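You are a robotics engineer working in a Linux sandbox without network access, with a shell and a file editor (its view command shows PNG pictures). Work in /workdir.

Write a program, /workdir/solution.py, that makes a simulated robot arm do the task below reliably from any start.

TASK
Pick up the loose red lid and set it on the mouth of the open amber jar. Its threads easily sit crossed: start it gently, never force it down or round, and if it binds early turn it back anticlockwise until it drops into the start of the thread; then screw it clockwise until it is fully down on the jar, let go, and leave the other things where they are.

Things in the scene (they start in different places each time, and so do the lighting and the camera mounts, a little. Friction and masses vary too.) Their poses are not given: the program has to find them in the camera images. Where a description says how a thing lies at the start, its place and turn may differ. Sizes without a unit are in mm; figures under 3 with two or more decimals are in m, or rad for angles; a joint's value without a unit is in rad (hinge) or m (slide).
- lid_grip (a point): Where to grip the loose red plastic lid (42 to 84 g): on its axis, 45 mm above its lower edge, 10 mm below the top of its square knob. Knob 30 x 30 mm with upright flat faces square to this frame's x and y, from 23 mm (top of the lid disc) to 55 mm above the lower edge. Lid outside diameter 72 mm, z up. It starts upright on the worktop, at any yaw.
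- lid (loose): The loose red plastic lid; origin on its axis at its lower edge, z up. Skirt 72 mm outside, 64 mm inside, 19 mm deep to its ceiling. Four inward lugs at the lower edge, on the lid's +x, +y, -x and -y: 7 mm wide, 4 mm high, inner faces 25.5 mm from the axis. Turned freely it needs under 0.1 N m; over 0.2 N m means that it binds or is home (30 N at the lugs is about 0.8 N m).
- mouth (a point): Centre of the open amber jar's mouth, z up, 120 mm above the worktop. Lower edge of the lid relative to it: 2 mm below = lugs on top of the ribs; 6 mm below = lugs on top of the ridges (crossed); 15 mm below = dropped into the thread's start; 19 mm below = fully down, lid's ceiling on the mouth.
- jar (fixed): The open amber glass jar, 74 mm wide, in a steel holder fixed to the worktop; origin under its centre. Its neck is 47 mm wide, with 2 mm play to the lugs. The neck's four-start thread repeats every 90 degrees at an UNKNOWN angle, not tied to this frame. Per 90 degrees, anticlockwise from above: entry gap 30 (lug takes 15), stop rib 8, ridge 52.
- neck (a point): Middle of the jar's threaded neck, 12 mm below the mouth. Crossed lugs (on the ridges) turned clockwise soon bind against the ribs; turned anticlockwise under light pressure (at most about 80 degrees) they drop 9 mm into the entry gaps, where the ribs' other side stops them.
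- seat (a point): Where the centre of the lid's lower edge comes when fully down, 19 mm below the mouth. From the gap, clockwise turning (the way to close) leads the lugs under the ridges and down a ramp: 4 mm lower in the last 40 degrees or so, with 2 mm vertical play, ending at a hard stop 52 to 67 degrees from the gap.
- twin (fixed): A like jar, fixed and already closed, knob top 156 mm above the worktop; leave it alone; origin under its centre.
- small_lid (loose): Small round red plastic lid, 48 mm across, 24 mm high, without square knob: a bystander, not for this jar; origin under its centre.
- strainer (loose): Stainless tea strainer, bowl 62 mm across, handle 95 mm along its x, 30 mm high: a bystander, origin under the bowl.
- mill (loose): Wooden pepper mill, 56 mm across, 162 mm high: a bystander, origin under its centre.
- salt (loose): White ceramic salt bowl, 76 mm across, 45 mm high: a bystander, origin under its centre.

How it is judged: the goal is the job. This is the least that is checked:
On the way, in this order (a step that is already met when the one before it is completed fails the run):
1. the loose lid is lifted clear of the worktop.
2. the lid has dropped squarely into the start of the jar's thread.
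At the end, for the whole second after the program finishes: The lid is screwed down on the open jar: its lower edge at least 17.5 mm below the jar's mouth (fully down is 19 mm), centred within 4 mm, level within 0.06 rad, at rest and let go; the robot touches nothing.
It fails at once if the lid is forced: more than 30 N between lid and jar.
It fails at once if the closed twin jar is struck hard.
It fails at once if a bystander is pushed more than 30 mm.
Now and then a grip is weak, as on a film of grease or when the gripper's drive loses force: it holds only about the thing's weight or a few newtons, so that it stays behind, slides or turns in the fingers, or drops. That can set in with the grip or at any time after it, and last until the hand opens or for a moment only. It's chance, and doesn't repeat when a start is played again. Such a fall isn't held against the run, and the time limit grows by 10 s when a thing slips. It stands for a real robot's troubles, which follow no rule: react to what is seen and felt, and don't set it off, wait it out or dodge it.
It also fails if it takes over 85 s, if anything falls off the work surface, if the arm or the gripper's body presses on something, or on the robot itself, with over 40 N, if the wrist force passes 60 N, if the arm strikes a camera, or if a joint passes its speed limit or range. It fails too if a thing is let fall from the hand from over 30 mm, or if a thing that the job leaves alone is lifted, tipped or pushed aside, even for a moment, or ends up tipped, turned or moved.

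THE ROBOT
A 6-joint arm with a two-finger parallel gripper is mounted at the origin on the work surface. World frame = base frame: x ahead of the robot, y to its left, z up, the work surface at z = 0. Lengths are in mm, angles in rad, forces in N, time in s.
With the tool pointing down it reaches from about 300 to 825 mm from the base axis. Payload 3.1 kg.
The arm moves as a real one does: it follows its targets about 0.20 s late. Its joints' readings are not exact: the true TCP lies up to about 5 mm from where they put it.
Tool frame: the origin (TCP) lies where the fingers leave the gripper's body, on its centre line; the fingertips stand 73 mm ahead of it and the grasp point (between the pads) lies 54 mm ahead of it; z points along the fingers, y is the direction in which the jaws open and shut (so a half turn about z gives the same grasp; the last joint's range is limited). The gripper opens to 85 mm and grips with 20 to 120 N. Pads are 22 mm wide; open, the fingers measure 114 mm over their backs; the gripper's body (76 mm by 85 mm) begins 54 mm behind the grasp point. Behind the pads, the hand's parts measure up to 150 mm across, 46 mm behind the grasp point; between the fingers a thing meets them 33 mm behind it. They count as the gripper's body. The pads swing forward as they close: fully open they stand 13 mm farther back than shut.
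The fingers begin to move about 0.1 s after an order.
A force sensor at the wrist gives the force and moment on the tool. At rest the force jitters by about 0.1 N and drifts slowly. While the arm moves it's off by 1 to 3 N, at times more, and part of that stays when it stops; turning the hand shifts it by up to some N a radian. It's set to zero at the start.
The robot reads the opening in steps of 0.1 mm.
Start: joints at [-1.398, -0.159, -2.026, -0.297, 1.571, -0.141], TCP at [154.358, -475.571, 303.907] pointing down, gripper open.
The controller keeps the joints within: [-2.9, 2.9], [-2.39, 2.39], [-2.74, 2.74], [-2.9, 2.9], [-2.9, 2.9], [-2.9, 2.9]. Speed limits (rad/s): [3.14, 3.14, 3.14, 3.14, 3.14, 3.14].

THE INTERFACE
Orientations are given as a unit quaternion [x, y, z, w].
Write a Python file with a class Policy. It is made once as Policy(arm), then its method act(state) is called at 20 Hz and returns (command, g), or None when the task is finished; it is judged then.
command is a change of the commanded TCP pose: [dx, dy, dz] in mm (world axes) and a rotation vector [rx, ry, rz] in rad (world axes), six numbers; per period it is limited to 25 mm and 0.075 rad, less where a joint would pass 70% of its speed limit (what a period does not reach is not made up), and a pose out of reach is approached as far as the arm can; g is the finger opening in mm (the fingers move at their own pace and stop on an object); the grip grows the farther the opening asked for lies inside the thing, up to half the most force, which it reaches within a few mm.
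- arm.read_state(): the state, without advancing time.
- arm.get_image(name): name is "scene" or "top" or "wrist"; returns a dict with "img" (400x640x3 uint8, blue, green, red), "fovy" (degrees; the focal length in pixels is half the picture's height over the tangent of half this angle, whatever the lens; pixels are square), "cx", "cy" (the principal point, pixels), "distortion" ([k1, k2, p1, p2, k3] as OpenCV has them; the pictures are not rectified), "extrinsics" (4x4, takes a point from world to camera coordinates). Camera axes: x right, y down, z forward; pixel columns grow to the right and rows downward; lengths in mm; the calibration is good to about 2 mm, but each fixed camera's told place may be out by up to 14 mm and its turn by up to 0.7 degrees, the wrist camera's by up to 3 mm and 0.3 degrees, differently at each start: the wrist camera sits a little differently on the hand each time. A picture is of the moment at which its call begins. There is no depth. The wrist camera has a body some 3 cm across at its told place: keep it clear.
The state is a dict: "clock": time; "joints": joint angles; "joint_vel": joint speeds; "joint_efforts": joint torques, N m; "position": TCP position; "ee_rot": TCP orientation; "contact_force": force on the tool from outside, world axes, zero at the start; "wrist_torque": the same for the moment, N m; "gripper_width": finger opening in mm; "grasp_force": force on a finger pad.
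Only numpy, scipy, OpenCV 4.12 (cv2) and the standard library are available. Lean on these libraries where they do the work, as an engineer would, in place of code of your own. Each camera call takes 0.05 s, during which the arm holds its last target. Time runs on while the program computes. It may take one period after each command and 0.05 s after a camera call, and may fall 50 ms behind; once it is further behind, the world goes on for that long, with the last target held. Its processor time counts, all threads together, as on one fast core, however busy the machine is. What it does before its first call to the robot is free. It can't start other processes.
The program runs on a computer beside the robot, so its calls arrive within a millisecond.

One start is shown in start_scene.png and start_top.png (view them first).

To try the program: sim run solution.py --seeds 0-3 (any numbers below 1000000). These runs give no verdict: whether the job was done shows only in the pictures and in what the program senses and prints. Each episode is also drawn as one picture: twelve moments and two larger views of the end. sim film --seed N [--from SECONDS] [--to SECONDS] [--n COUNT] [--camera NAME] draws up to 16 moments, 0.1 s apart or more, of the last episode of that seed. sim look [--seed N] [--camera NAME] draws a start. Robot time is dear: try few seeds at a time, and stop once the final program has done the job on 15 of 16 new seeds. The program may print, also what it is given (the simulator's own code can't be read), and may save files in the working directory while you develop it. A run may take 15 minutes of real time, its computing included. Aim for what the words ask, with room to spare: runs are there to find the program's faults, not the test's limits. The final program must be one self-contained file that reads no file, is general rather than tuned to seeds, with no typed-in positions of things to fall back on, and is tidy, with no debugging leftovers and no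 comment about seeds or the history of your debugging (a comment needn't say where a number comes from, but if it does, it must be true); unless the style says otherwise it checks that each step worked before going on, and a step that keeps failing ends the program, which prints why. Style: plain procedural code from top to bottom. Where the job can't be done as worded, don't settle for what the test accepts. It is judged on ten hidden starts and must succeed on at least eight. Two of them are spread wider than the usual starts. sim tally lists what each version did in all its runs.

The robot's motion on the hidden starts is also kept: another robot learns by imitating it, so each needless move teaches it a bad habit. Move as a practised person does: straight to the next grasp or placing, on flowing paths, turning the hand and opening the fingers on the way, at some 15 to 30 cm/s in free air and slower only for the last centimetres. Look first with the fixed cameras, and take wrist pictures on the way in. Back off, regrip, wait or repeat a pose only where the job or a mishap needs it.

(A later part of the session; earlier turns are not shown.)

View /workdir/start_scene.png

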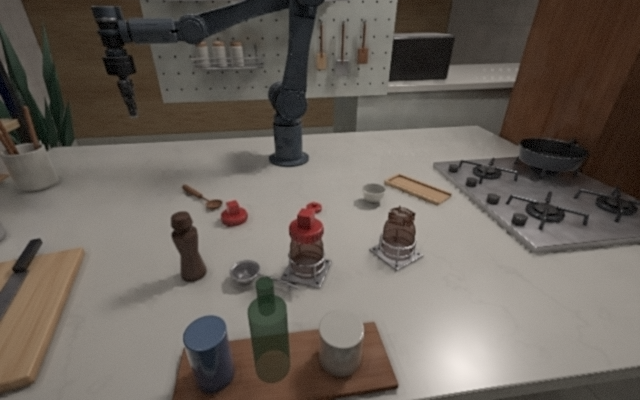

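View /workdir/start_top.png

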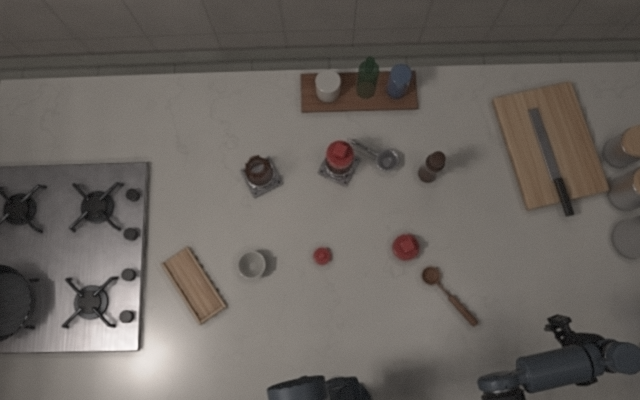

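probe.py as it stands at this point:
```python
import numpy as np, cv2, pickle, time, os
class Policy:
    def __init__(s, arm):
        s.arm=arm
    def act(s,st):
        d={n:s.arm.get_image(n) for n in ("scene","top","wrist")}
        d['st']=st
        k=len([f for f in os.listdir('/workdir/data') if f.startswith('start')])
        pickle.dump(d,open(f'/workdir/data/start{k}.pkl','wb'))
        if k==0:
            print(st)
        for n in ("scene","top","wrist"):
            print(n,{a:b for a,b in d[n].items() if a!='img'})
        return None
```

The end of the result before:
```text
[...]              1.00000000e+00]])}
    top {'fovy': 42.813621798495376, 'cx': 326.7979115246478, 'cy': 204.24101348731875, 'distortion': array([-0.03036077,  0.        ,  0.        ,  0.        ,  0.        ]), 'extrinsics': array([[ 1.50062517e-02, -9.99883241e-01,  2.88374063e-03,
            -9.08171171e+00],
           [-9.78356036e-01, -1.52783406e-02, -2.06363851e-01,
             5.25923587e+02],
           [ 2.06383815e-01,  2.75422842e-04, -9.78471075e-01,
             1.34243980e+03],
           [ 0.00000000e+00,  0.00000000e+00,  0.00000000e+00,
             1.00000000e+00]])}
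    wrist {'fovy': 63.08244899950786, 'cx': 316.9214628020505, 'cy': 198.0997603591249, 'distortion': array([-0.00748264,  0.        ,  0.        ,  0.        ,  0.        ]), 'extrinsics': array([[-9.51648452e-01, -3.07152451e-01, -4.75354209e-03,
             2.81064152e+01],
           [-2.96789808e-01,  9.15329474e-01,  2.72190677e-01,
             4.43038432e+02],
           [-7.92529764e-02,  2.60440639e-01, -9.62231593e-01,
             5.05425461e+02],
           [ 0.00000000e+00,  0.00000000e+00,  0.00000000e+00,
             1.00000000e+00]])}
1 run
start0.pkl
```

```bash
cd /workdir; sim run probe.py --seeds 1-15 | grep -c ran; python3 -c "
import pickle,cv2,numpy as np
D=[pickle.load(open(f'data/start{k}.pkl','rb')) for k in range(16)]
for n in ('top','scene'):
  for j in range(2):
    cv2.imwrite(f'pics/all_{n}{j}.png',np.vstack([np.hstack([D[j*8+r*2+c][n]['img'] for c in range(2)]) for r in range(4)]))
for d in D:
  print([np.round(np.linalg.inv(d[n]['extrinsics'])[:3,3]) for n in ('top','scene')],d['top']['fovy'],d['wrist']['fovy'])
"
```

View /workdir/pics/all_top0.png

View /workdir/pics/all_scene0.png

View /workdir/pics/look_4.png

```text
15
[array([ 2.380e+02, -1.000e+00,  1.422e+03]), array([1224., -110.,  534.])] 42.813621798495376 63.08244899950786
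[array([ 227.,   22., 1398.]), array([1212.,  -87.,  527.])] 42.813621798495376 63.08244899950786
[array([ 232.,  -10., 1408.]), array([1194.,  -77.,  521.])] 42.813621798495376 63.08244899950786
[array([ 260.,  -13., 1439.]), array([1214.,  -76.,  522.])] 42.813621798495376 63.08244899950786
[array([ 245.,   -8., 1418.]), array([1237.,  -87.,  523.])] 42.813621798495376 63.08244899950786
[array([ 223.,    6., 1400.]), array([1228.,  -75.,  538.])] 42.813621798495376 63.08244899950786
[array([ 2.350e+02, -1.000e+00,  1.428e+03]), array([1240.,  -84.,  528.])] 42.813621798495376 63.08244899950786
[array([ 210.,   -3., 1408.]), array([1197.,  -97.,  505.])] 42.813621798495376 63.08244899950786
[array([ 231.,    9., 1439.]), array([1228.,  -66.,  523.])] 42.813621798495376 63.08244899950786
[array([ 251.,   -2., 1418.]), array([1191.,  -85.,  534.])] 42.813621798495376 63.08244899950786
[array([ 228.,  -13., 1420.]), array([1235.,  -89.,  510.])] 42.813621798495376 63.08244899950786
[array([ 235.,   14., 1404.]), array([1235.,  -73.,  506.])] 42.813621798495376 63.08244899950786
[array([ 238.,    0., 1435.]), array([1205.,  -93.,  536.])] 42.813621798495376 63.08244899950786
[array([ 255.,   12., 1433.]), array([1193.,  -71.,  507.])] 42.813621798495376 63.08244899950786
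[array([ 259.,   21., 1411.]), array([1196.,  -65.,  543.])] 42.813621798495376 63.08244899950786
[array([ 265.,  -14., 1431.]), array([1203.,  -98.,  496.])] 42.813621798495376 63.08244899950786
```

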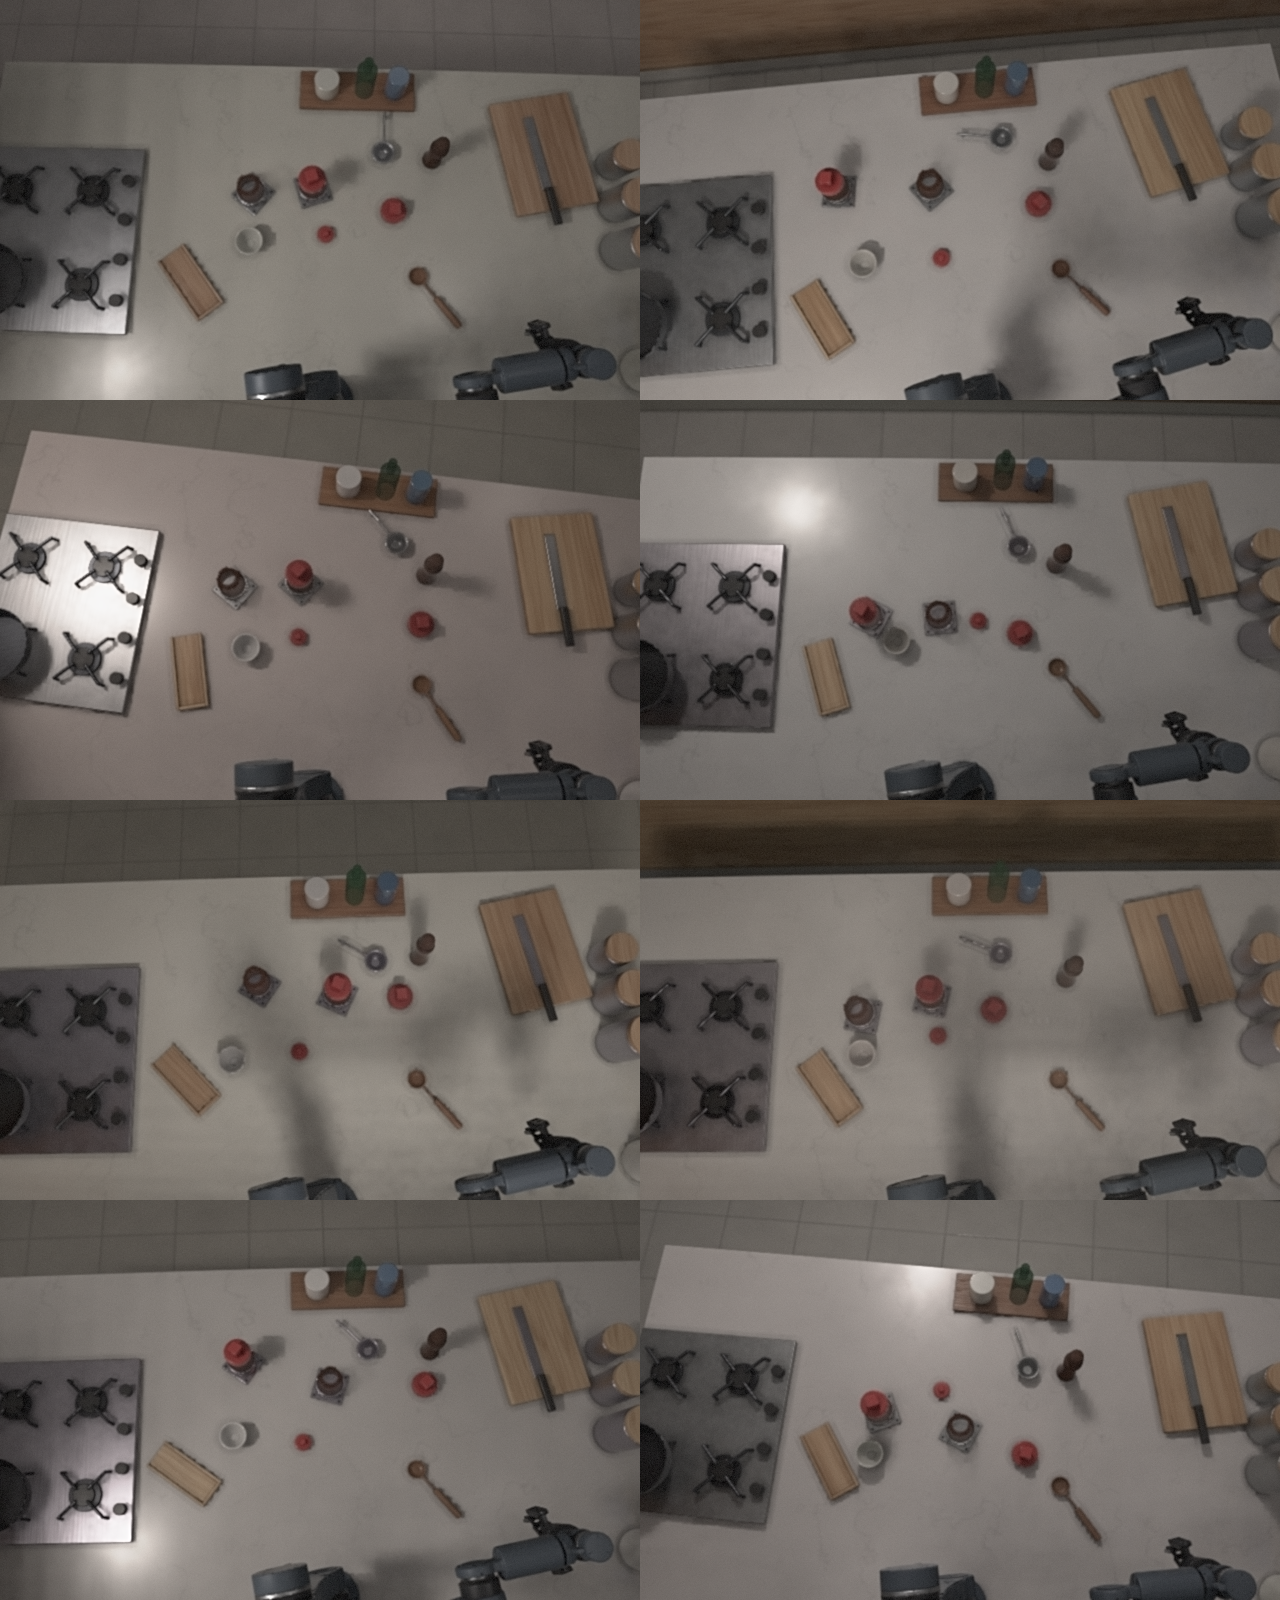

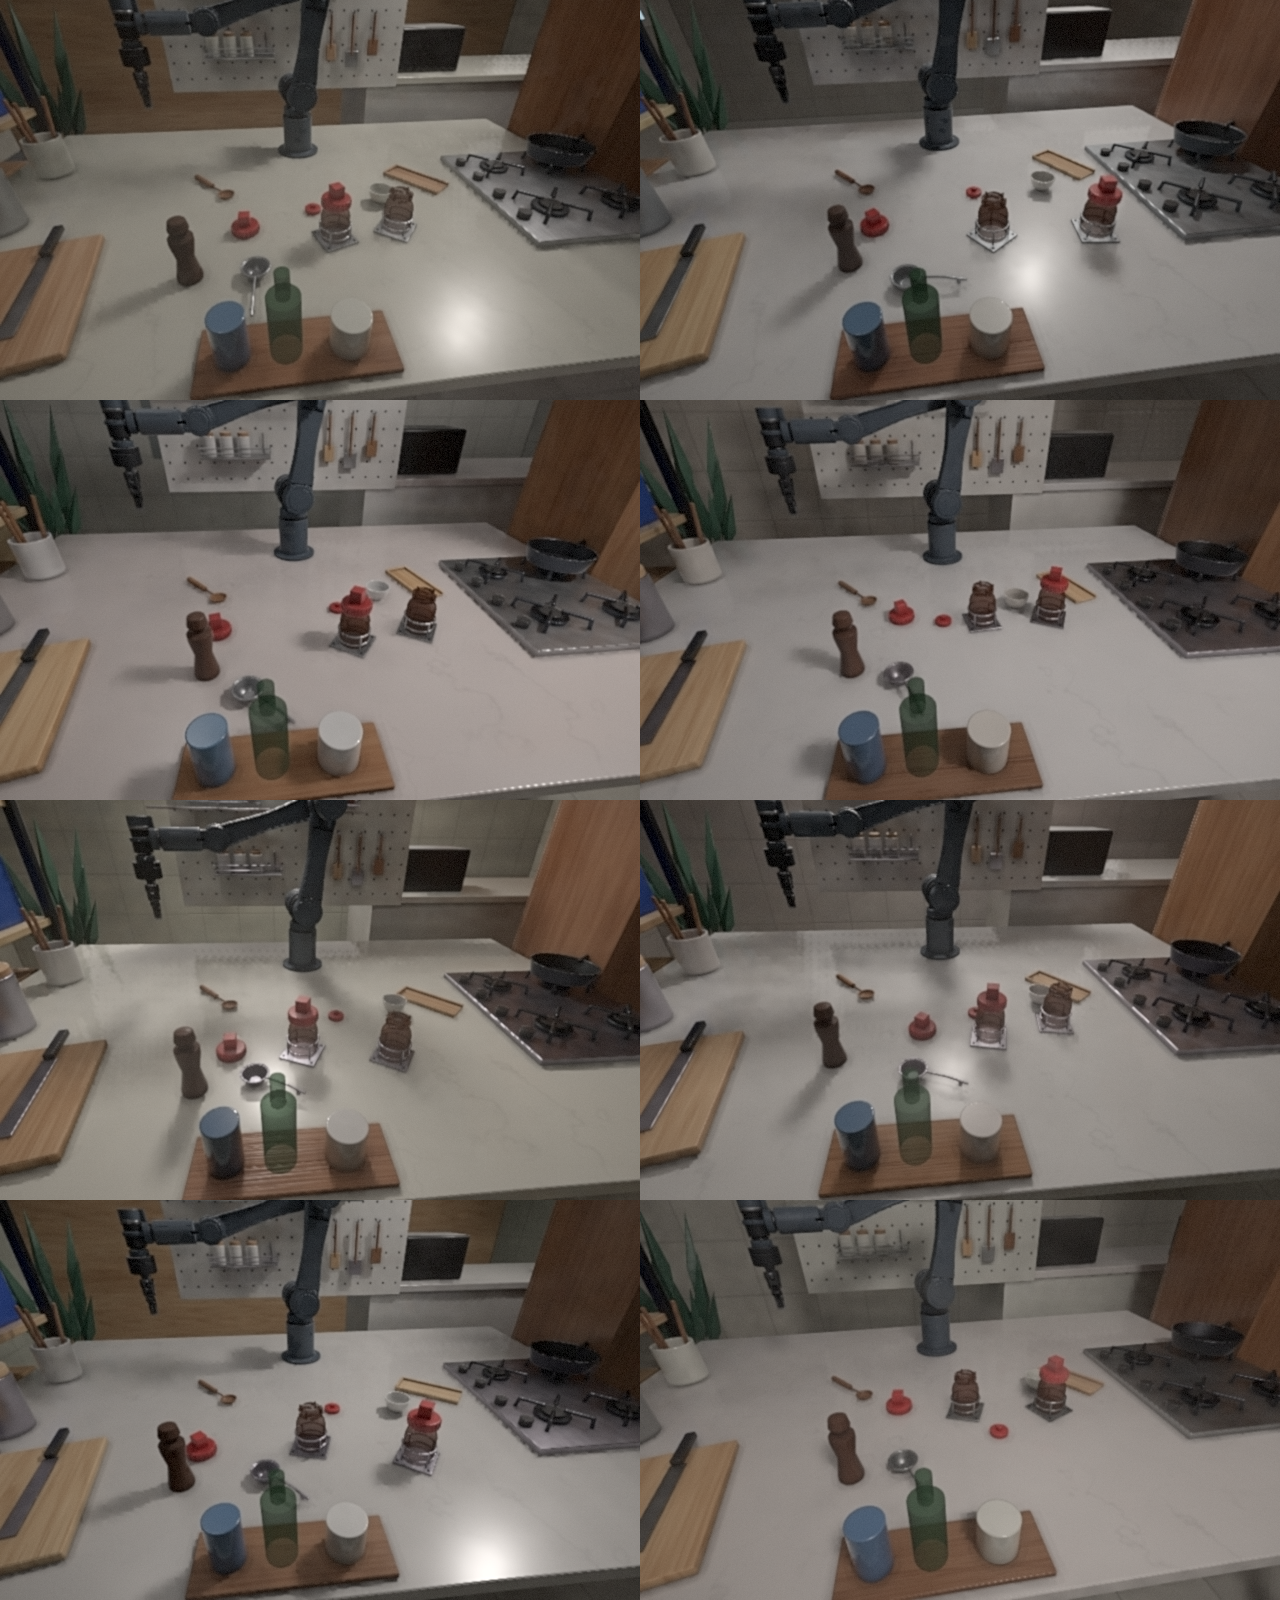

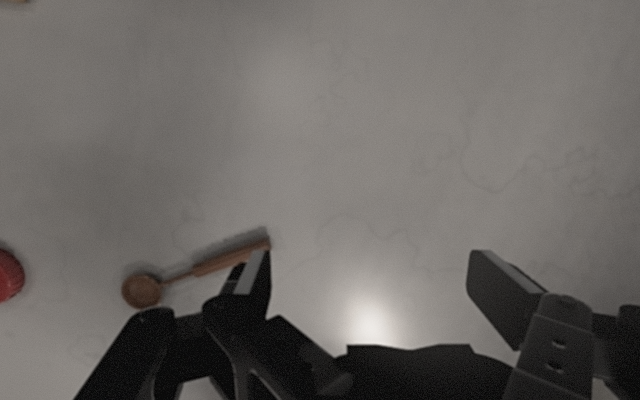

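```bash
cd /workdir; python3 -c "
import pickle,cv2,numpy as np
from scipy.spatial.transform import Rotation as R
np.set_printoptions(precision=3,suppress=True)
D=[pickle.load(open(f'data/start{k}.pkl','rb')) for k in range(16)]
for d in D[:5]:
  st=d['st'];T=np.eye(4);T[:3,:3]=R.from_quat(st['ee_rot']).as_matrix();T[:3,3]=st['position']
  print(np.linalg.inv(T)@np.linalg.inv(d['wrist']['extrinsics']), st['position'],st['joints'],d['wrist']['cx'],d['wrist']['distortion'])
print(T)
ims=[]
for d in D[:6]:
  ims.append(np.hstack([cv2.resize(d['top']['img'][110:290,160:470],None,fx=2.5,fy=2.5,interpolation=cv2.INTER_CUBIC),cv2.resize(d['scene']['img'][140:320,160:490],None,fx=2.5,fy=2.5,interpolation=cv2.INTER_CUBIC)]))
cv2.imwrite('pics/z.png',np.vstack(ims[:4]))
"
```

View /workdir/pics/z.png

View /workdir/pics/all_top1.png

```text
[[ -0.002  -0.966  -0.259  65.903]
 [  1.     -0.002  -0.    -24.859]
 [  0.     -0.259   0.966 -68.037]
 [  0.      0.      0.      1.   ]] [ 154.318 -472.532  298.641] [-1.398 -0.158 -2.033 -0.289  1.574 -0.141] 316.9214628020505 [-0.007  0.     0.     0.     0.   ]
[[ -0.002  -0.966  -0.259  65.904]
 [  1.     -0.002  -0.    -24.861]
 [  0.     -0.259   0.966 -68.047]
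 [  0.      0.      0.      1.   ]] [ 154.323 -472.529  298.632] [-1.398 -0.158 -2.033 -0.289  1.574 -0.141] 316.9214628020505 [-0.007  0.     0.     0.     0.   ]
[[ -0.002  -0.966  -0.259  65.9  ]
 [  1.     -0.002  -0.    -24.865]
 [  0.     -0.259   0.966 -68.047]
 [  0.      0.      0.      1.   ]] [ 154.327 -472.528  298.633] [-1.398 -0.158 -2.033 -0.289  1.574 -0.141] 316.9214628020505 [-0.007  0.     0.     0.     0.   ]
[[ -0.002  -0.966  -0.259  65.905]
 [  1.     -0.002  -0.    -24.857]
 [  0.     -0.259   0.966 -68.05 ]
 [  0.      0.      0.      1.   ]] [ 154.326 -472.526  298.629] [-1.398 -0.158 -2.033 -0.289  1.574 -0.141] 316.9214628020505 [-0.007  0.     0.     0.     0.   ]
[[ -0.002  -0.966  -0.259  65.905]
 [  1.     -0.002  -0.    -24.859]
 [  0.     -0.259   0.966 -68.049]
 [  0.      0.      0.      1.   ]] [ 154.324 -472.527  298.63 ] [-1.398 -0.158 -2.033 -0.289  1.574 -0.141] 316.9214628020505 [-0.007  0.     0.     0.     0.   ]
[[   0.309   -0.951    0.     154.324]
 [  -0.951   -0.309    0.015 -472.527]
 [  -0.014   -0.005   -1.     298.63 ]
 [   0.       0.       0.       1.   ]]
```

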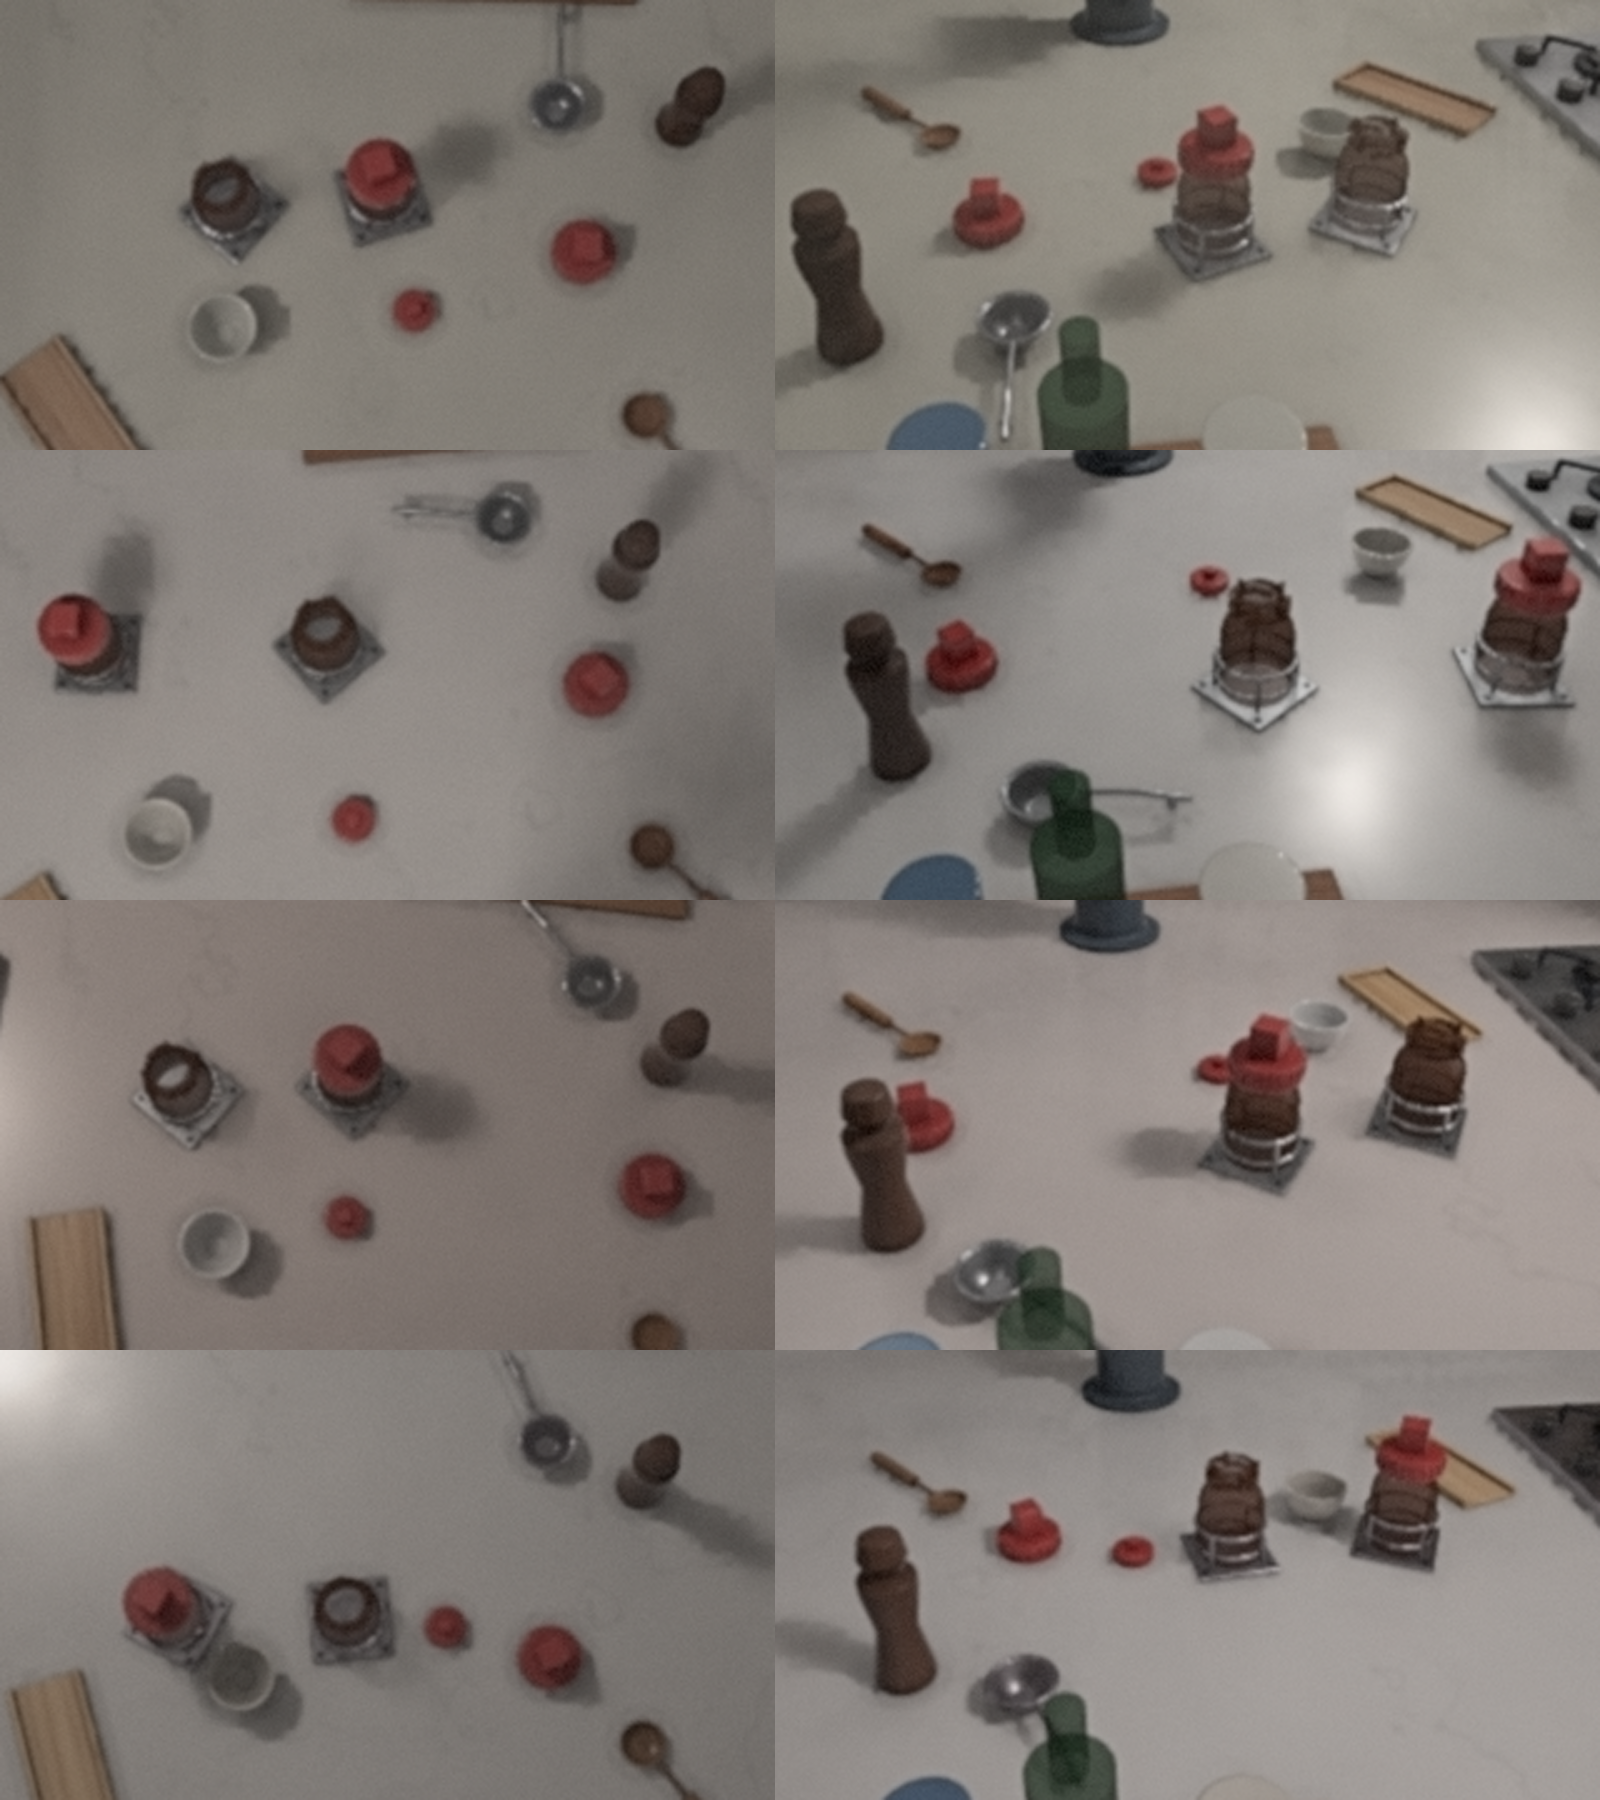

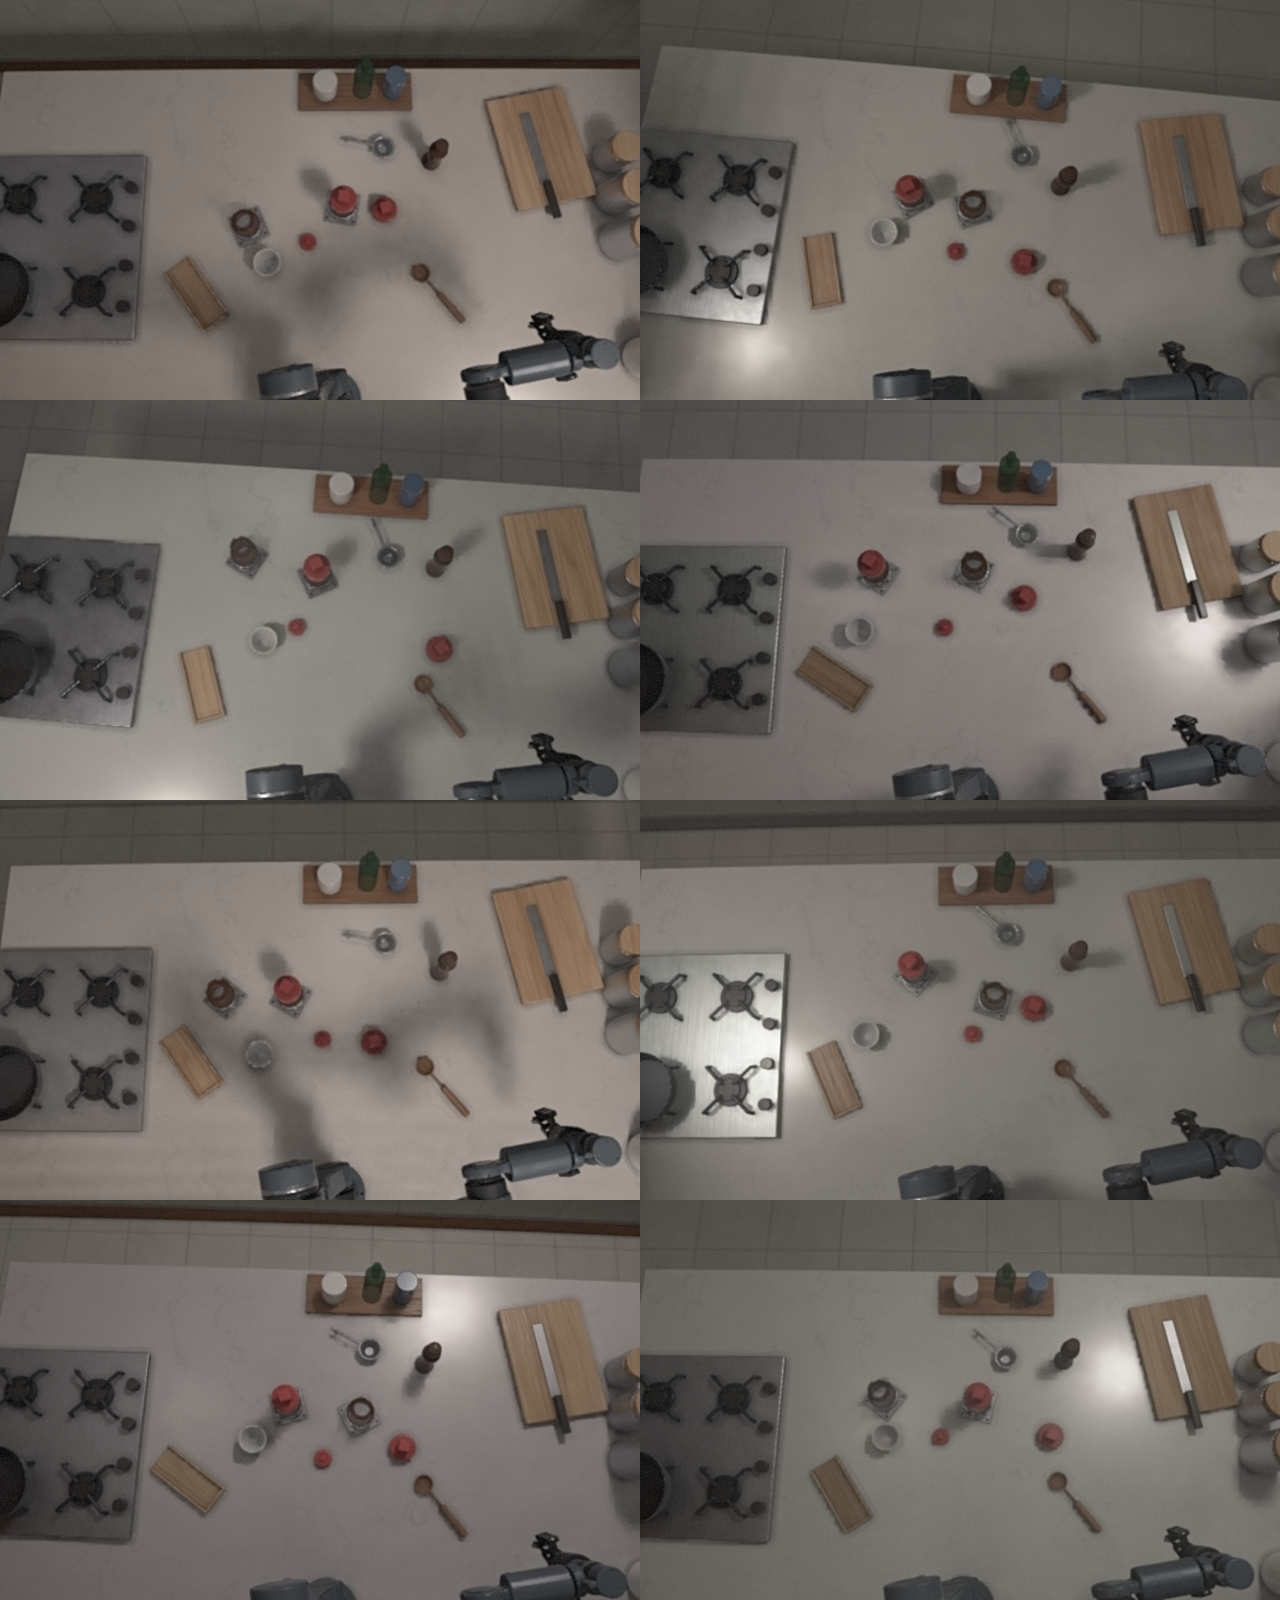

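```bash
cd /workdir; cat > c1.py <<'E'
import pickle,cv2,numpy as np
D=[pickle.load(open(f'data/start{k}.pkl','rb')) for k in range(16)]
rows=[]
for k in (0,2,4,5,7,10,14,15):
  row=[]
  for n,(y0,x0) in (('top',(110,170)),('scene',(130,150))):
    im=cv2.GaussianBlur(D[k][n]['img'].astype(np.float32),(0,0),0.8)[y0:y0+190,x0:x0+330]
    w=np.median(im.reshape(-1,3),0); im=im/w
    L=np.log(im+.03)
    red=(L[...,2]-L[...,1]); yel=L[...,1]-L[...,0]
    row+= [np.clip(im*160,0,255).astype(np.uint8), cv2.applyColorMap(np.clip(red*255,0,255).astype(np.uint8),cv2.COLORMAP_TURBO), cv2.applyColorMap(np.clip(im[...,2]*200,0,255).astype(np.uint8),cv2.COLORMAP_TURBO)]
  rows.append(np.hstack(row))
cv2.imwrite('pics/z.png',np.vstack(rows))
E
python3 c1.py
```

View /workdir/pics/z.png

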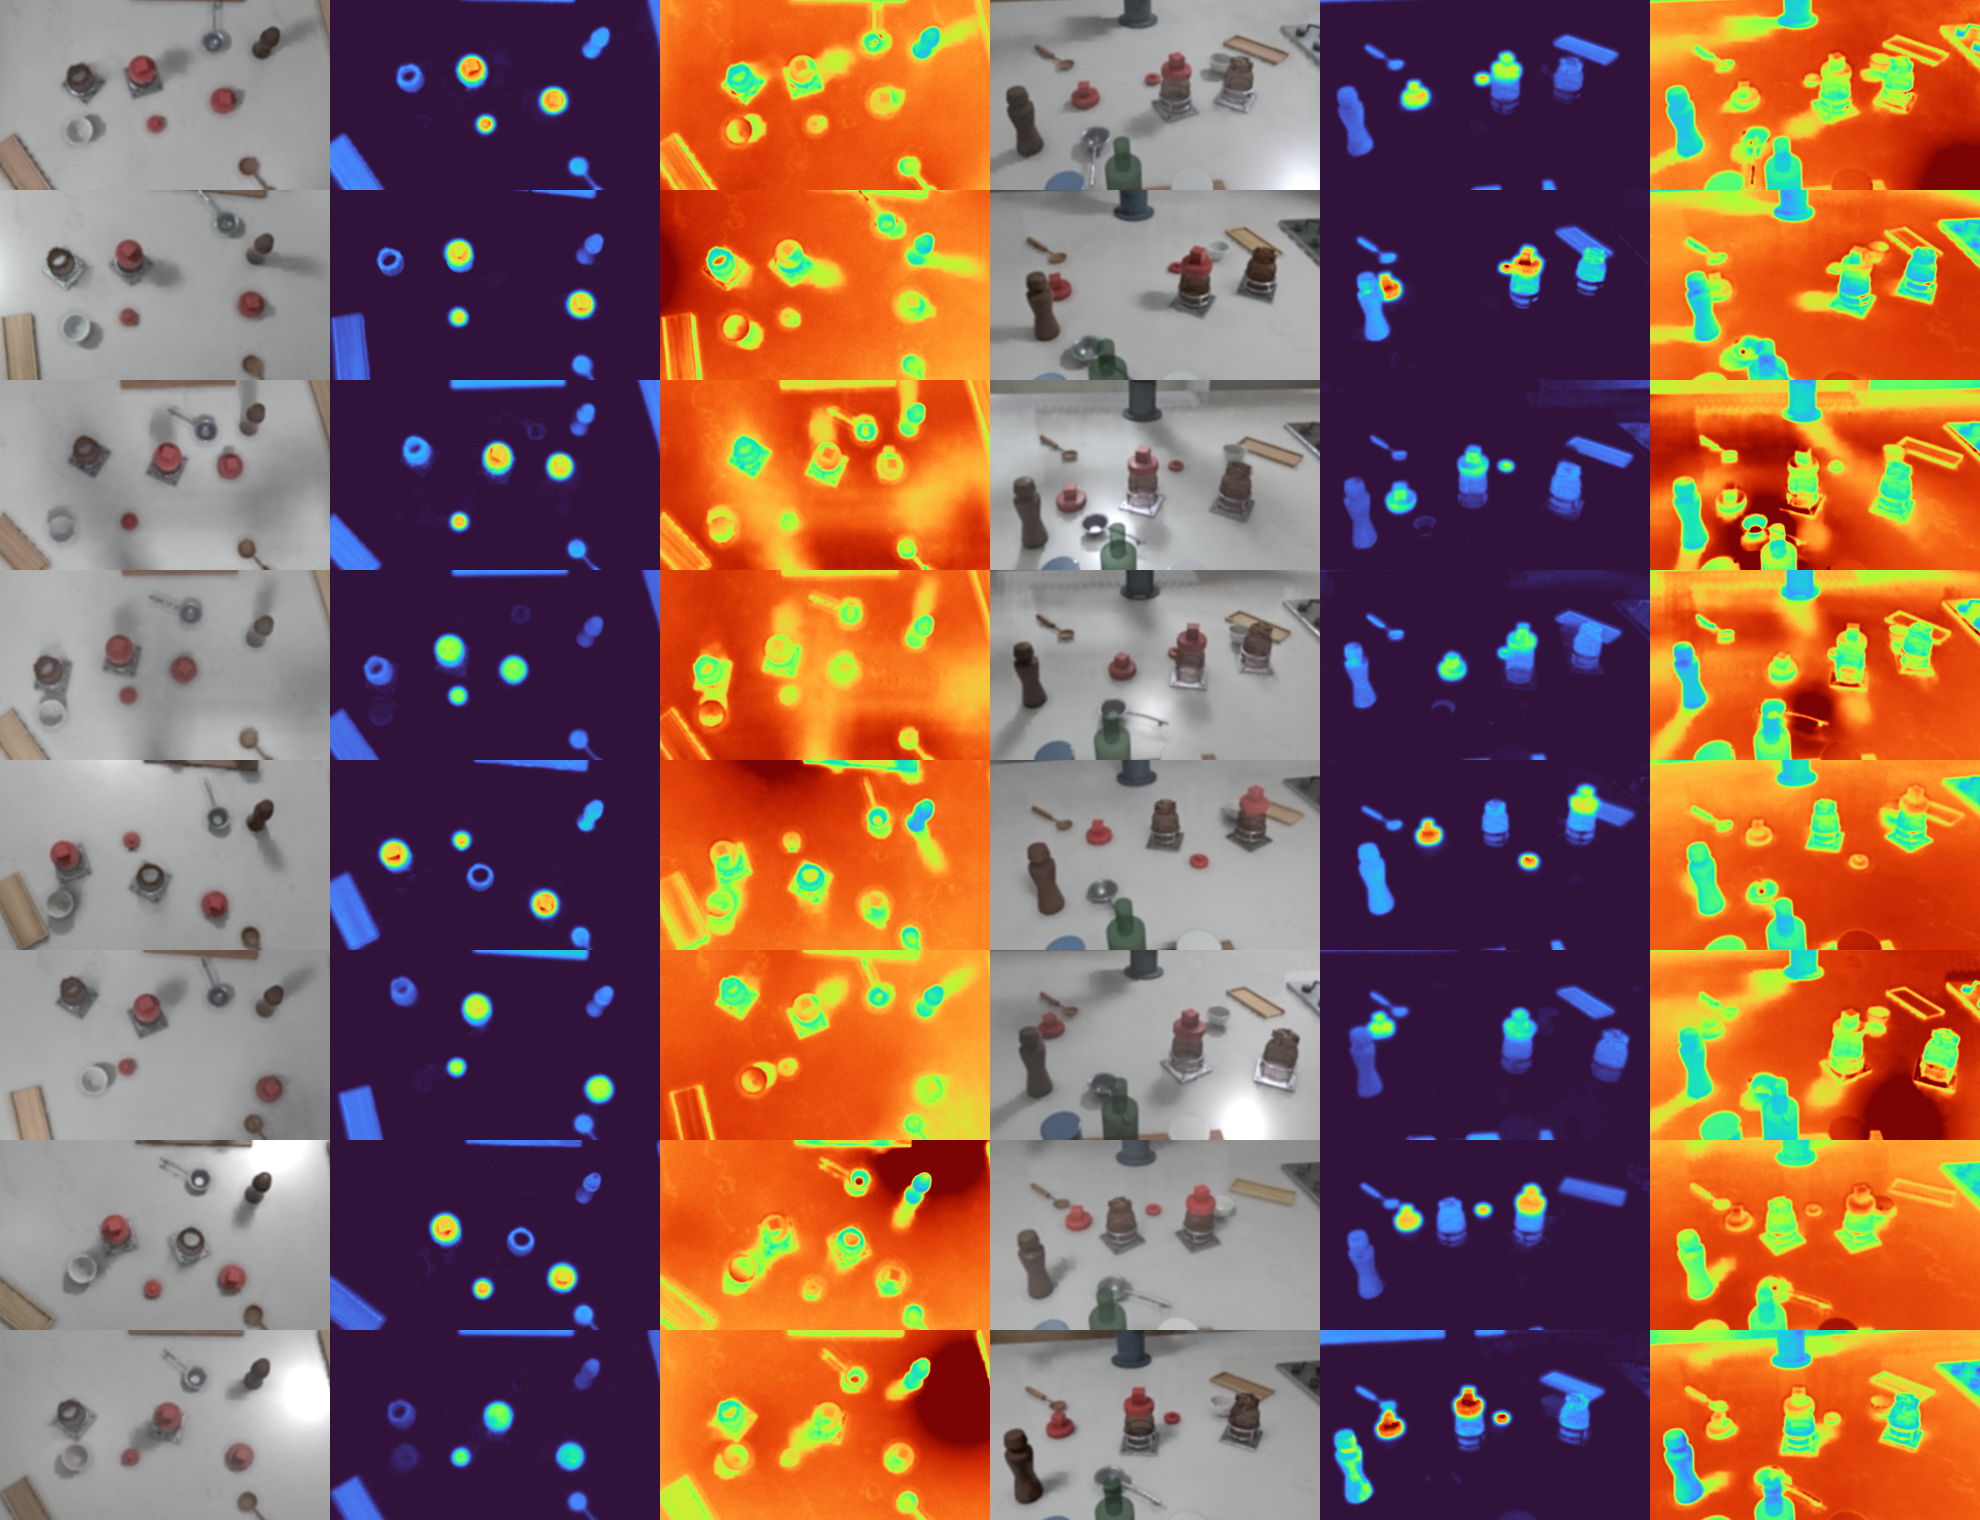

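```bash
cd /workdir; cat > vis.py <<'E'
import cv2
import numpy as np
from scipy.spatial.transform import Rotation

cv2.setNumThreads(1)

# Outlines as (height, radius) pairs.
LID_OUTLINE = [(0, 36), (23, 36), (23, 18), (55, 18)]
TWIN_OUTLINE = [(z + 101, r) for z, r in LID_OUTLINE]
JAR_OUTLINE = [(35, 37), (85, 37), (100, 27), (120, 26)]
MILL_OUTLINE = [(0, 28), (70, 20), (115, 26), (135, 20), (162, 20)]

def snap(arm, name):
    return prepare(arm.get_image(name))

def prepare(shot):
    focal = 0.5 * shot["img"].shape[0] / np.tan(np.radians(shot["fovy"]) / 2)
    shot["K"] = np.array([[focal, 0, shot["cx"]], [0, focal, shot["cy"]], [0, 0, 1]])
    shot["pose"] = np.linalg.inv(shot["extrinsics"])
    return shot

def project(shot, points):
    """Pixels of world points."""
    local = points @ shot["extrinsics"][:3, :3].T + shot["extrinsics"][:3, 3]
    flat = local[..., :2] / np.maximum(local[..., 2:], 1.0)
    flat = flat * (1 + shot["distortion"][0] * np.minimum((flat ** 2).sum(-1, keepdims=True), 4))
    return flat * shot["K"][0, 0] + shot["K"][:2, 2]

def on_plane(shot, pixels, z):
    """World points at height z that are seen at the given pixels."""
    flat = cv2.undistortPoints(np.reshape(pixels, (-1, 1, 2)).astype(float), shot["K"], shot["distortion"])[:, 0]
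    rays = np.c_[flat, np.ones(len(flat))] @ shot["pose"][:3, :3].T
    eye = shot["pose"][:3, 3]
    return eye + rays * ((z - eye[2]) / rays[:, 2:])

def circle(xy, z, radius, count=24):
    a = np.arange(count) * 2 * np.pi / count
    return np.c_[xy[0] + radius * np.cos(a), xy[1] + radius * np.sin(a), np.full(count, z)]

def colour_maps(shot):
    """How red and how brown each pixel is (0 to 1), white balanced on the worktop."""
    img = cv2.GaussianBlur(shot["img"], (0, 0), 0.8).astype(np.float32)
    white = np.median(img[130:330:4, 120:520:4].reshape(-1, 3), axis=0)
    b, g, r = cv2.split(cv2.log(img / white + 0.03))
    red = np.clip((r - g - 1.2 * np.maximum(g - b, 0) - 0.15) / 0.15, 0, 1)
    brown = np.clip((r - g - 0.03) / 0.09, 0, 1) * (1 - red) * np.clip(-g / 0.5, 0, 1)
    return {"red": red, "brown": brown}

def match_outline(shot, colour, xy, outline, slack, hollow=False):
    rings = [project(shot, circle(xy, z, r)) for z, r in outline]
    corner = np.floor(np.min(rings, axis=(0, 1))).astype(int) - 5
    size = np.ceil(np.max(rings, axis=(0, 1))).astype(int) + 6 - corner
    template = np.zeros(size[::-1], np.uint8)
    for lower, upper in zip(rings, rings[1:]):
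        hull = cv2.convexHull(((np.r_[lower, upper] - corner) * 16).astype(np.int32))
        cv2.fillConvexPoly(template, hull, 255, cv2.LINE_8, 4)
    if hollow:
        hull = cv2.convexHull(((project(shot, circle(xy, 110, 14)) - corner) * 16).astype(np.int32))
        cv2.fillConvexPoly(template, hull, 0, cv2.LINE_8, 4)
    template = cv2.GaussianBlur(template.astype(np.float32), (0, 0), 1.0)
    window = cv2.getRectSubPix(colour, tuple(int(v) for v in size + 2 * slack), tuple(corner + (size - 1) / 2))
    if window.max() < 0.3:
        return 0.0, np.zeros(2)
    _, score, _, at = cv2.minMaxLoc(cv2.matchTemplate(window, template, cv2.TM_CCOEFF_NORMED))
    return score, np.array(at) - slack

def candidates(top, side, colour, outline, hollow=False):
    """Places (top score, side score, xy) at which the outline fits."""
    blobs = cv2.GaussianBlur(top[colour], (0, 0), 6)
    rows, cols = np.nonzero((blobs == cv2.dilate(blobs, np.ones((15, 15)))) & (blobs > 0.15))
    z = (outline[0][0] + outline[-1][0]) / 2
    found = []
    for pixel in np.c_[cols, rows]:
        xy = on_plane(top, pixel, z)[0, :2]
        if not (xy[0] > 150 and 250 < np.hypot(*xy) < 900):
            continue
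        above, shift = match_outline(top, top[colour], xy, outline, 8, hollow)
        xy = on_plane(top, pixel + shift, z)[0, :2]
        found.append((above, match_outline(side, side[colour], xy, outline, 10)[0], xy))
    return found
E
cat > c2.py <<'E'
import pickle,time
from vis import *
np.set_printoptions(precision=0,suppress=True)
for k in range(16):
  d=pickle.load(open(f'data/start{k}.pkl','rb'))
  t=time.time()
  top,side=prepare(d['top']),prepare(d['scene'])
  top.update(colour_maps(top));side.update(colour_maps(side))
  print(k)
  for n,c,o,h in (('lid','red',LID_OUTLINE,0),('twin','red',TWIN_OUTLINE,0),('jar','brown',JAR_OUTLINE,1),('mill','brown',MILL_OUTLINE,0)):
    f=sorted(candidates(top,side,c,o,h),key=lambda f:-f[0]-f[1])
    print('  ',n,len(f),' '.join('%.2f %.2f %s'%x for x in f[:3]))
  print(time.time()-t)
E
python3 c2.py
```

```text
0
   lid 3 0.97 0.92 [ 521. -189.] 0.60 0.33 [451.   3.] 0.93 0.00 [604.  45.]
   twin 3 0.98 0.87 [577.  41.] 0.92 0.00 [ 501. -175.] 0.55 0.00 [438.   2.]
   jar 13 0.85 0.75 [566. 211.] 0.64 0.59 [ 676. -303.] 0.49 0.38 [357. 391.]
   mill 13 0.92 0.85 [ 672. -302.] 0.73 0.54 [568. 210.] 0.84 0.19 [849.  57.]
0.24248957633972168
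1
   lid 3 0.96 0.96 [ 512. -196.] 0.59 0.50 [388.  85.] 0.95 0.08 [633. 380.]
   twin 3 0.98 0.96 [603. 354.] 0.88 0.00 [ 491. -180.] 0.53 0.00 [379.  83.]
   jar 14 0.87 0.82 [582.  98.] 0.47 0.57 [ 636. -241.] 0.43 0.57 [588. 344.]
   mill 14 0.81 0.85 [ 632. -240.] 0.72 0.48 [584.  97.] 0.88 0.10 [833.  80.]
0.8642120361328125
2
   lid 3 0.96 0.79 [ 510. -234.] 0.57 0.45 [433.  97.] 0.98 0.01 [613. 121.]
   twin 3 0.96 0.90 [585. 111.] 0.88 0.00 [ 489. -218.] 0.51 0.00 [424.  90.]
   jar 13 0.75 0.79 [553. 295.] 0.49 0.60 [ 657. -241.] 0.41 0.61 [578. 108.]
   mill 13 0.83 0.85 [ 653. -237.] 0.60 0.59 [554. 297.] 0.80 0.26 [855.  62.]
0.17450404167175293
3
   lid 3 0.97 0.94 [ 431. -162.] 0.98 0.15 [486. 281.] 0.58 0.50 [463. -45.]
   twin 3 0.97 0.95 [470. 260.] 0.89 0.00 [ 419. -151.] 0.53 0.00 [451. -42.]
   jar 14 0.92 0.90 [473.  65.] 0.47 0.65 [462. 248.] 0.51 0.60 [ 637. -268.]
   mill 14 0.85 0.86 [ 634. -267.] 0.62 0.56 [472.  64.] 0.81 0.18 [847.  48.]
0.1791088581085205
4
   lid 3 0.95 0.83 [ 559. -213.] 0.57 0.44 [412.  73.] 0.92 0.05 [591. -38.]
   twin 3 0.97 0.88 [563. -36.] 0.88 0.00 [ 536. -198.] 0.51 0.00 [405.  69.]
   jar 15 0.88 0.89 [603. 182.] 0.49 0.52 [ 680. -278.] 0.61 0.39 [198. 655.]
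   mill 15 0.82 0.84 [ 676. -277.] 0.78 0.61 [602. 182.] 0.86 0.21 [833.  60.]
0.18472790718078613
5
   lid 3 0.92 0.88 [533. -87.] 0.54 0.54 [461.  70.] 0.99 0.00 [591.  93.]
   twin 3 0.96 0.80 [564.  86.] 0.83 0.00 [510. -78.] 0.48 0.11 [446.  68.]
   jar 16 0.84 0.84 [519. 277.] 0.38 0.62 [550.  84.] 0.46 0.51 [ 660. -317.]
   mill 16 0.71 0.86 [ 622. -292.] 0.73 0.58 [521. 279.] 0.85 0.21 [846.  60.]
0.2370617389678955
6
   lid 3 0.97 0.97 [ 573. -291.] 0.59 0.51 [421.  58.] 0.95 0.01 [688. 243.]
   twin 3 0.97 0.95 [655. 225.] 0.90 0.00 [ 549. -271.] 0.53 0.00 [408.  56.]
   jar 13 0.89 0.85 [579. -22.] 0.61 0.62 [ 677. -315.] 0.55 0.64 [642. 209.]
   mill 13 0.90 0.92 [ 673. -314.] 0.72 0.56 [581. -20.] 0.84 0.17 [841.  55.]
0.17097878456115723
7
   lid 3 0.97 0.94 [ 417. -152.] 0.57 0.50 [573.  95.] 0.98 0.00 [514. 279.]
   twin 3 0.97 0.97 [491. 258.] 0.90 0.00 [ 401. -141.] 0.51 0.00 [552.  89.]
   jar 12 0.77 0.88 [464.  30.] 0.61 0.61 [ 666. -255.] 0.40 0.65 [488. 253.]
   mill 12 0.88 0.89 [ 665. -254.] 0.57 0.56 [466.  30.] 0.60 0.29 [ 843. -138.]
0.19973969459533691
8
   lid 3 0.97 0.94 [ 517. -166.] 0.58 0.50 [425.  52.] 0.96 0.03 [544. -50.]
   twin 3 0.98 0.96 [521. -46.] 0.90 0.00 [ 496. -153.] 0.54 0.00 [414.  49.]
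   jar 12 0.89 0.83 [472. 221.] 0.60 0.54 [ 662. -310.] 0.52 0.30 [ 340. -271.]
   mill 12 0.90 0.82 [ 661. -307.] 0.67 0.59 [474. 221.] 0.81 0.19 [843.  52.]
0.22171378135681152
9
   lid 3 0.96 0.91 [ 410. -153.] 0.98 0.00 [588. 186.] 0.57 0.24 [423.  38.]
   twin 3 0.97 0.94 [564. 172.] 0.88 0.00 [ 399. -142.] 0.52 0.00 [413.  35.]
   jar 15 0.86 0.87 [548.  -0.] 0.61 0.61 [ 637. -244.] 0.33 0.58 [555. 158.]
   mill 15 0.91 0.85 [ 634. -244.] 0.66 0.51 [549.   3.] 0.84 0.28 [857.  67.]
0.24221348762512207
10
   lid 3 0.94 0.89 [ 428. -286.] 0.55 0.95 [463. 113.] 0.98 0.00 [639.  70.]
   twin 3 0.97 0.89 [609.  64.] 0.86 0.00 [ 414. -266.] 0.50 0.05 [451. 104.]
   jar 15 0.79 0.78 [654. 272.] 0.54 0.52 [ 667. -273.] 0.33 0.56 [596.  63.]
   mill 15 0.85 0.71 [ 663. -270.] 0.71 0.51 [659. 275.] 0.71 0.22 [ 832. -216.]
0.24282383918762207
11
   lid 3 0.95 0.94 [ 537. -137.] 0.57 0.50 [455.  83.] 0.98 0.04 [635. 294.]
   twin 3 0.96 0.94 [605. 273.] 0.86 0.00 [ 518. -126.] 0.51 0.00 [441.  80.]
   jar 18 0.82 0.86 [614.   2.] 0.44 0.58 [ 689. -284.] 0.37 0.55 [592. 258.]
   mill 18 0.75 0.85 [ 674. -291.] 0.68 0.46 [618.   2.] 0.85 0.21 [843.  73.]
0.26003575325012207
12
   lid 3 0.95 0.92 [ 389. -111.] 0.56 0.49 [398.  33.] 0.97 -0.02 [540. 132.]
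   twin 3 0.98 0.97 [518. 122.] 0.87 0.00 [ 379. -103.] 0.51 0.00 [389.  31.]
   jar 13 0.88 0.73 [519. 313.] 0.44 0.57 [ 626. -323.] 0.29 0.58 [504. 119.]
   mill 13 0.77 0.87 [ 591. -301.] 0.74 0.48 [518. 315.] 0.85 0.20 [829.  63.]
0.26399660110473633
13
   lid 3 0.96 0.93 [ 524. -167.] 0.57 0.51 [451.   8.] 0.99 0.00 [656. 182.]
   twin 3 0.97 0.94 [628. 170.] 0.89 0.00 [ 505. -154.] 0.52 0.00 [442.   9.]
   jar 12 0.73 0.82 [547. -53.] 0.48 0.60 [ 670. -273.] 0.61 0.33 [273. 353.]
   mill 12 0.82 0.87 [ 658. -279.] 0.83 0.27 [866.  74.] 0.57 0.50 [552. -53.]
0.20154094696044922
14
   lid 3 0.97 0.95 [ 434. -182.] 0.62 0.52 [395.  37.] 0.96 0.00 [559. 148.]
   twin 3 0.98 0.97 [537. 138.] 0.91 0.00 [ 424. -167.] 0.57 0.00 [387.  36.]
   jar 16 0.82 0.89 [519. -59.] 0.34 0.65 [527. 139.] 0.54 0.44 [351. 430.]
   mill 17 0.74 0.82 [ 676. -239.] 0.59 0.54 [521. -61.] 0.82 0.30 [845.  77.]
0.2704346179962158
15
   lid 3 0.89 0.95 [ 461. -230.] 0.54 0.50 [453.  77.] 0.99 0.05 [571. -26.]
   twin 3 0.94 0.95 [549. -25.] 0.81 0.00 [ 447. -215.] 0.50 0.00 [445.  74.]
   jar 16 0.72 0.74 [561. 241.] 0.39 0.59 [543. -21.] 0.41 0.56 [ 727. -284.]
   mill 17 0.67 0.88 [ 682. -269.] 0.57 0.58 [563. 241.] 0.84 0.19 [847.  66.]
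0.263718843460083
```

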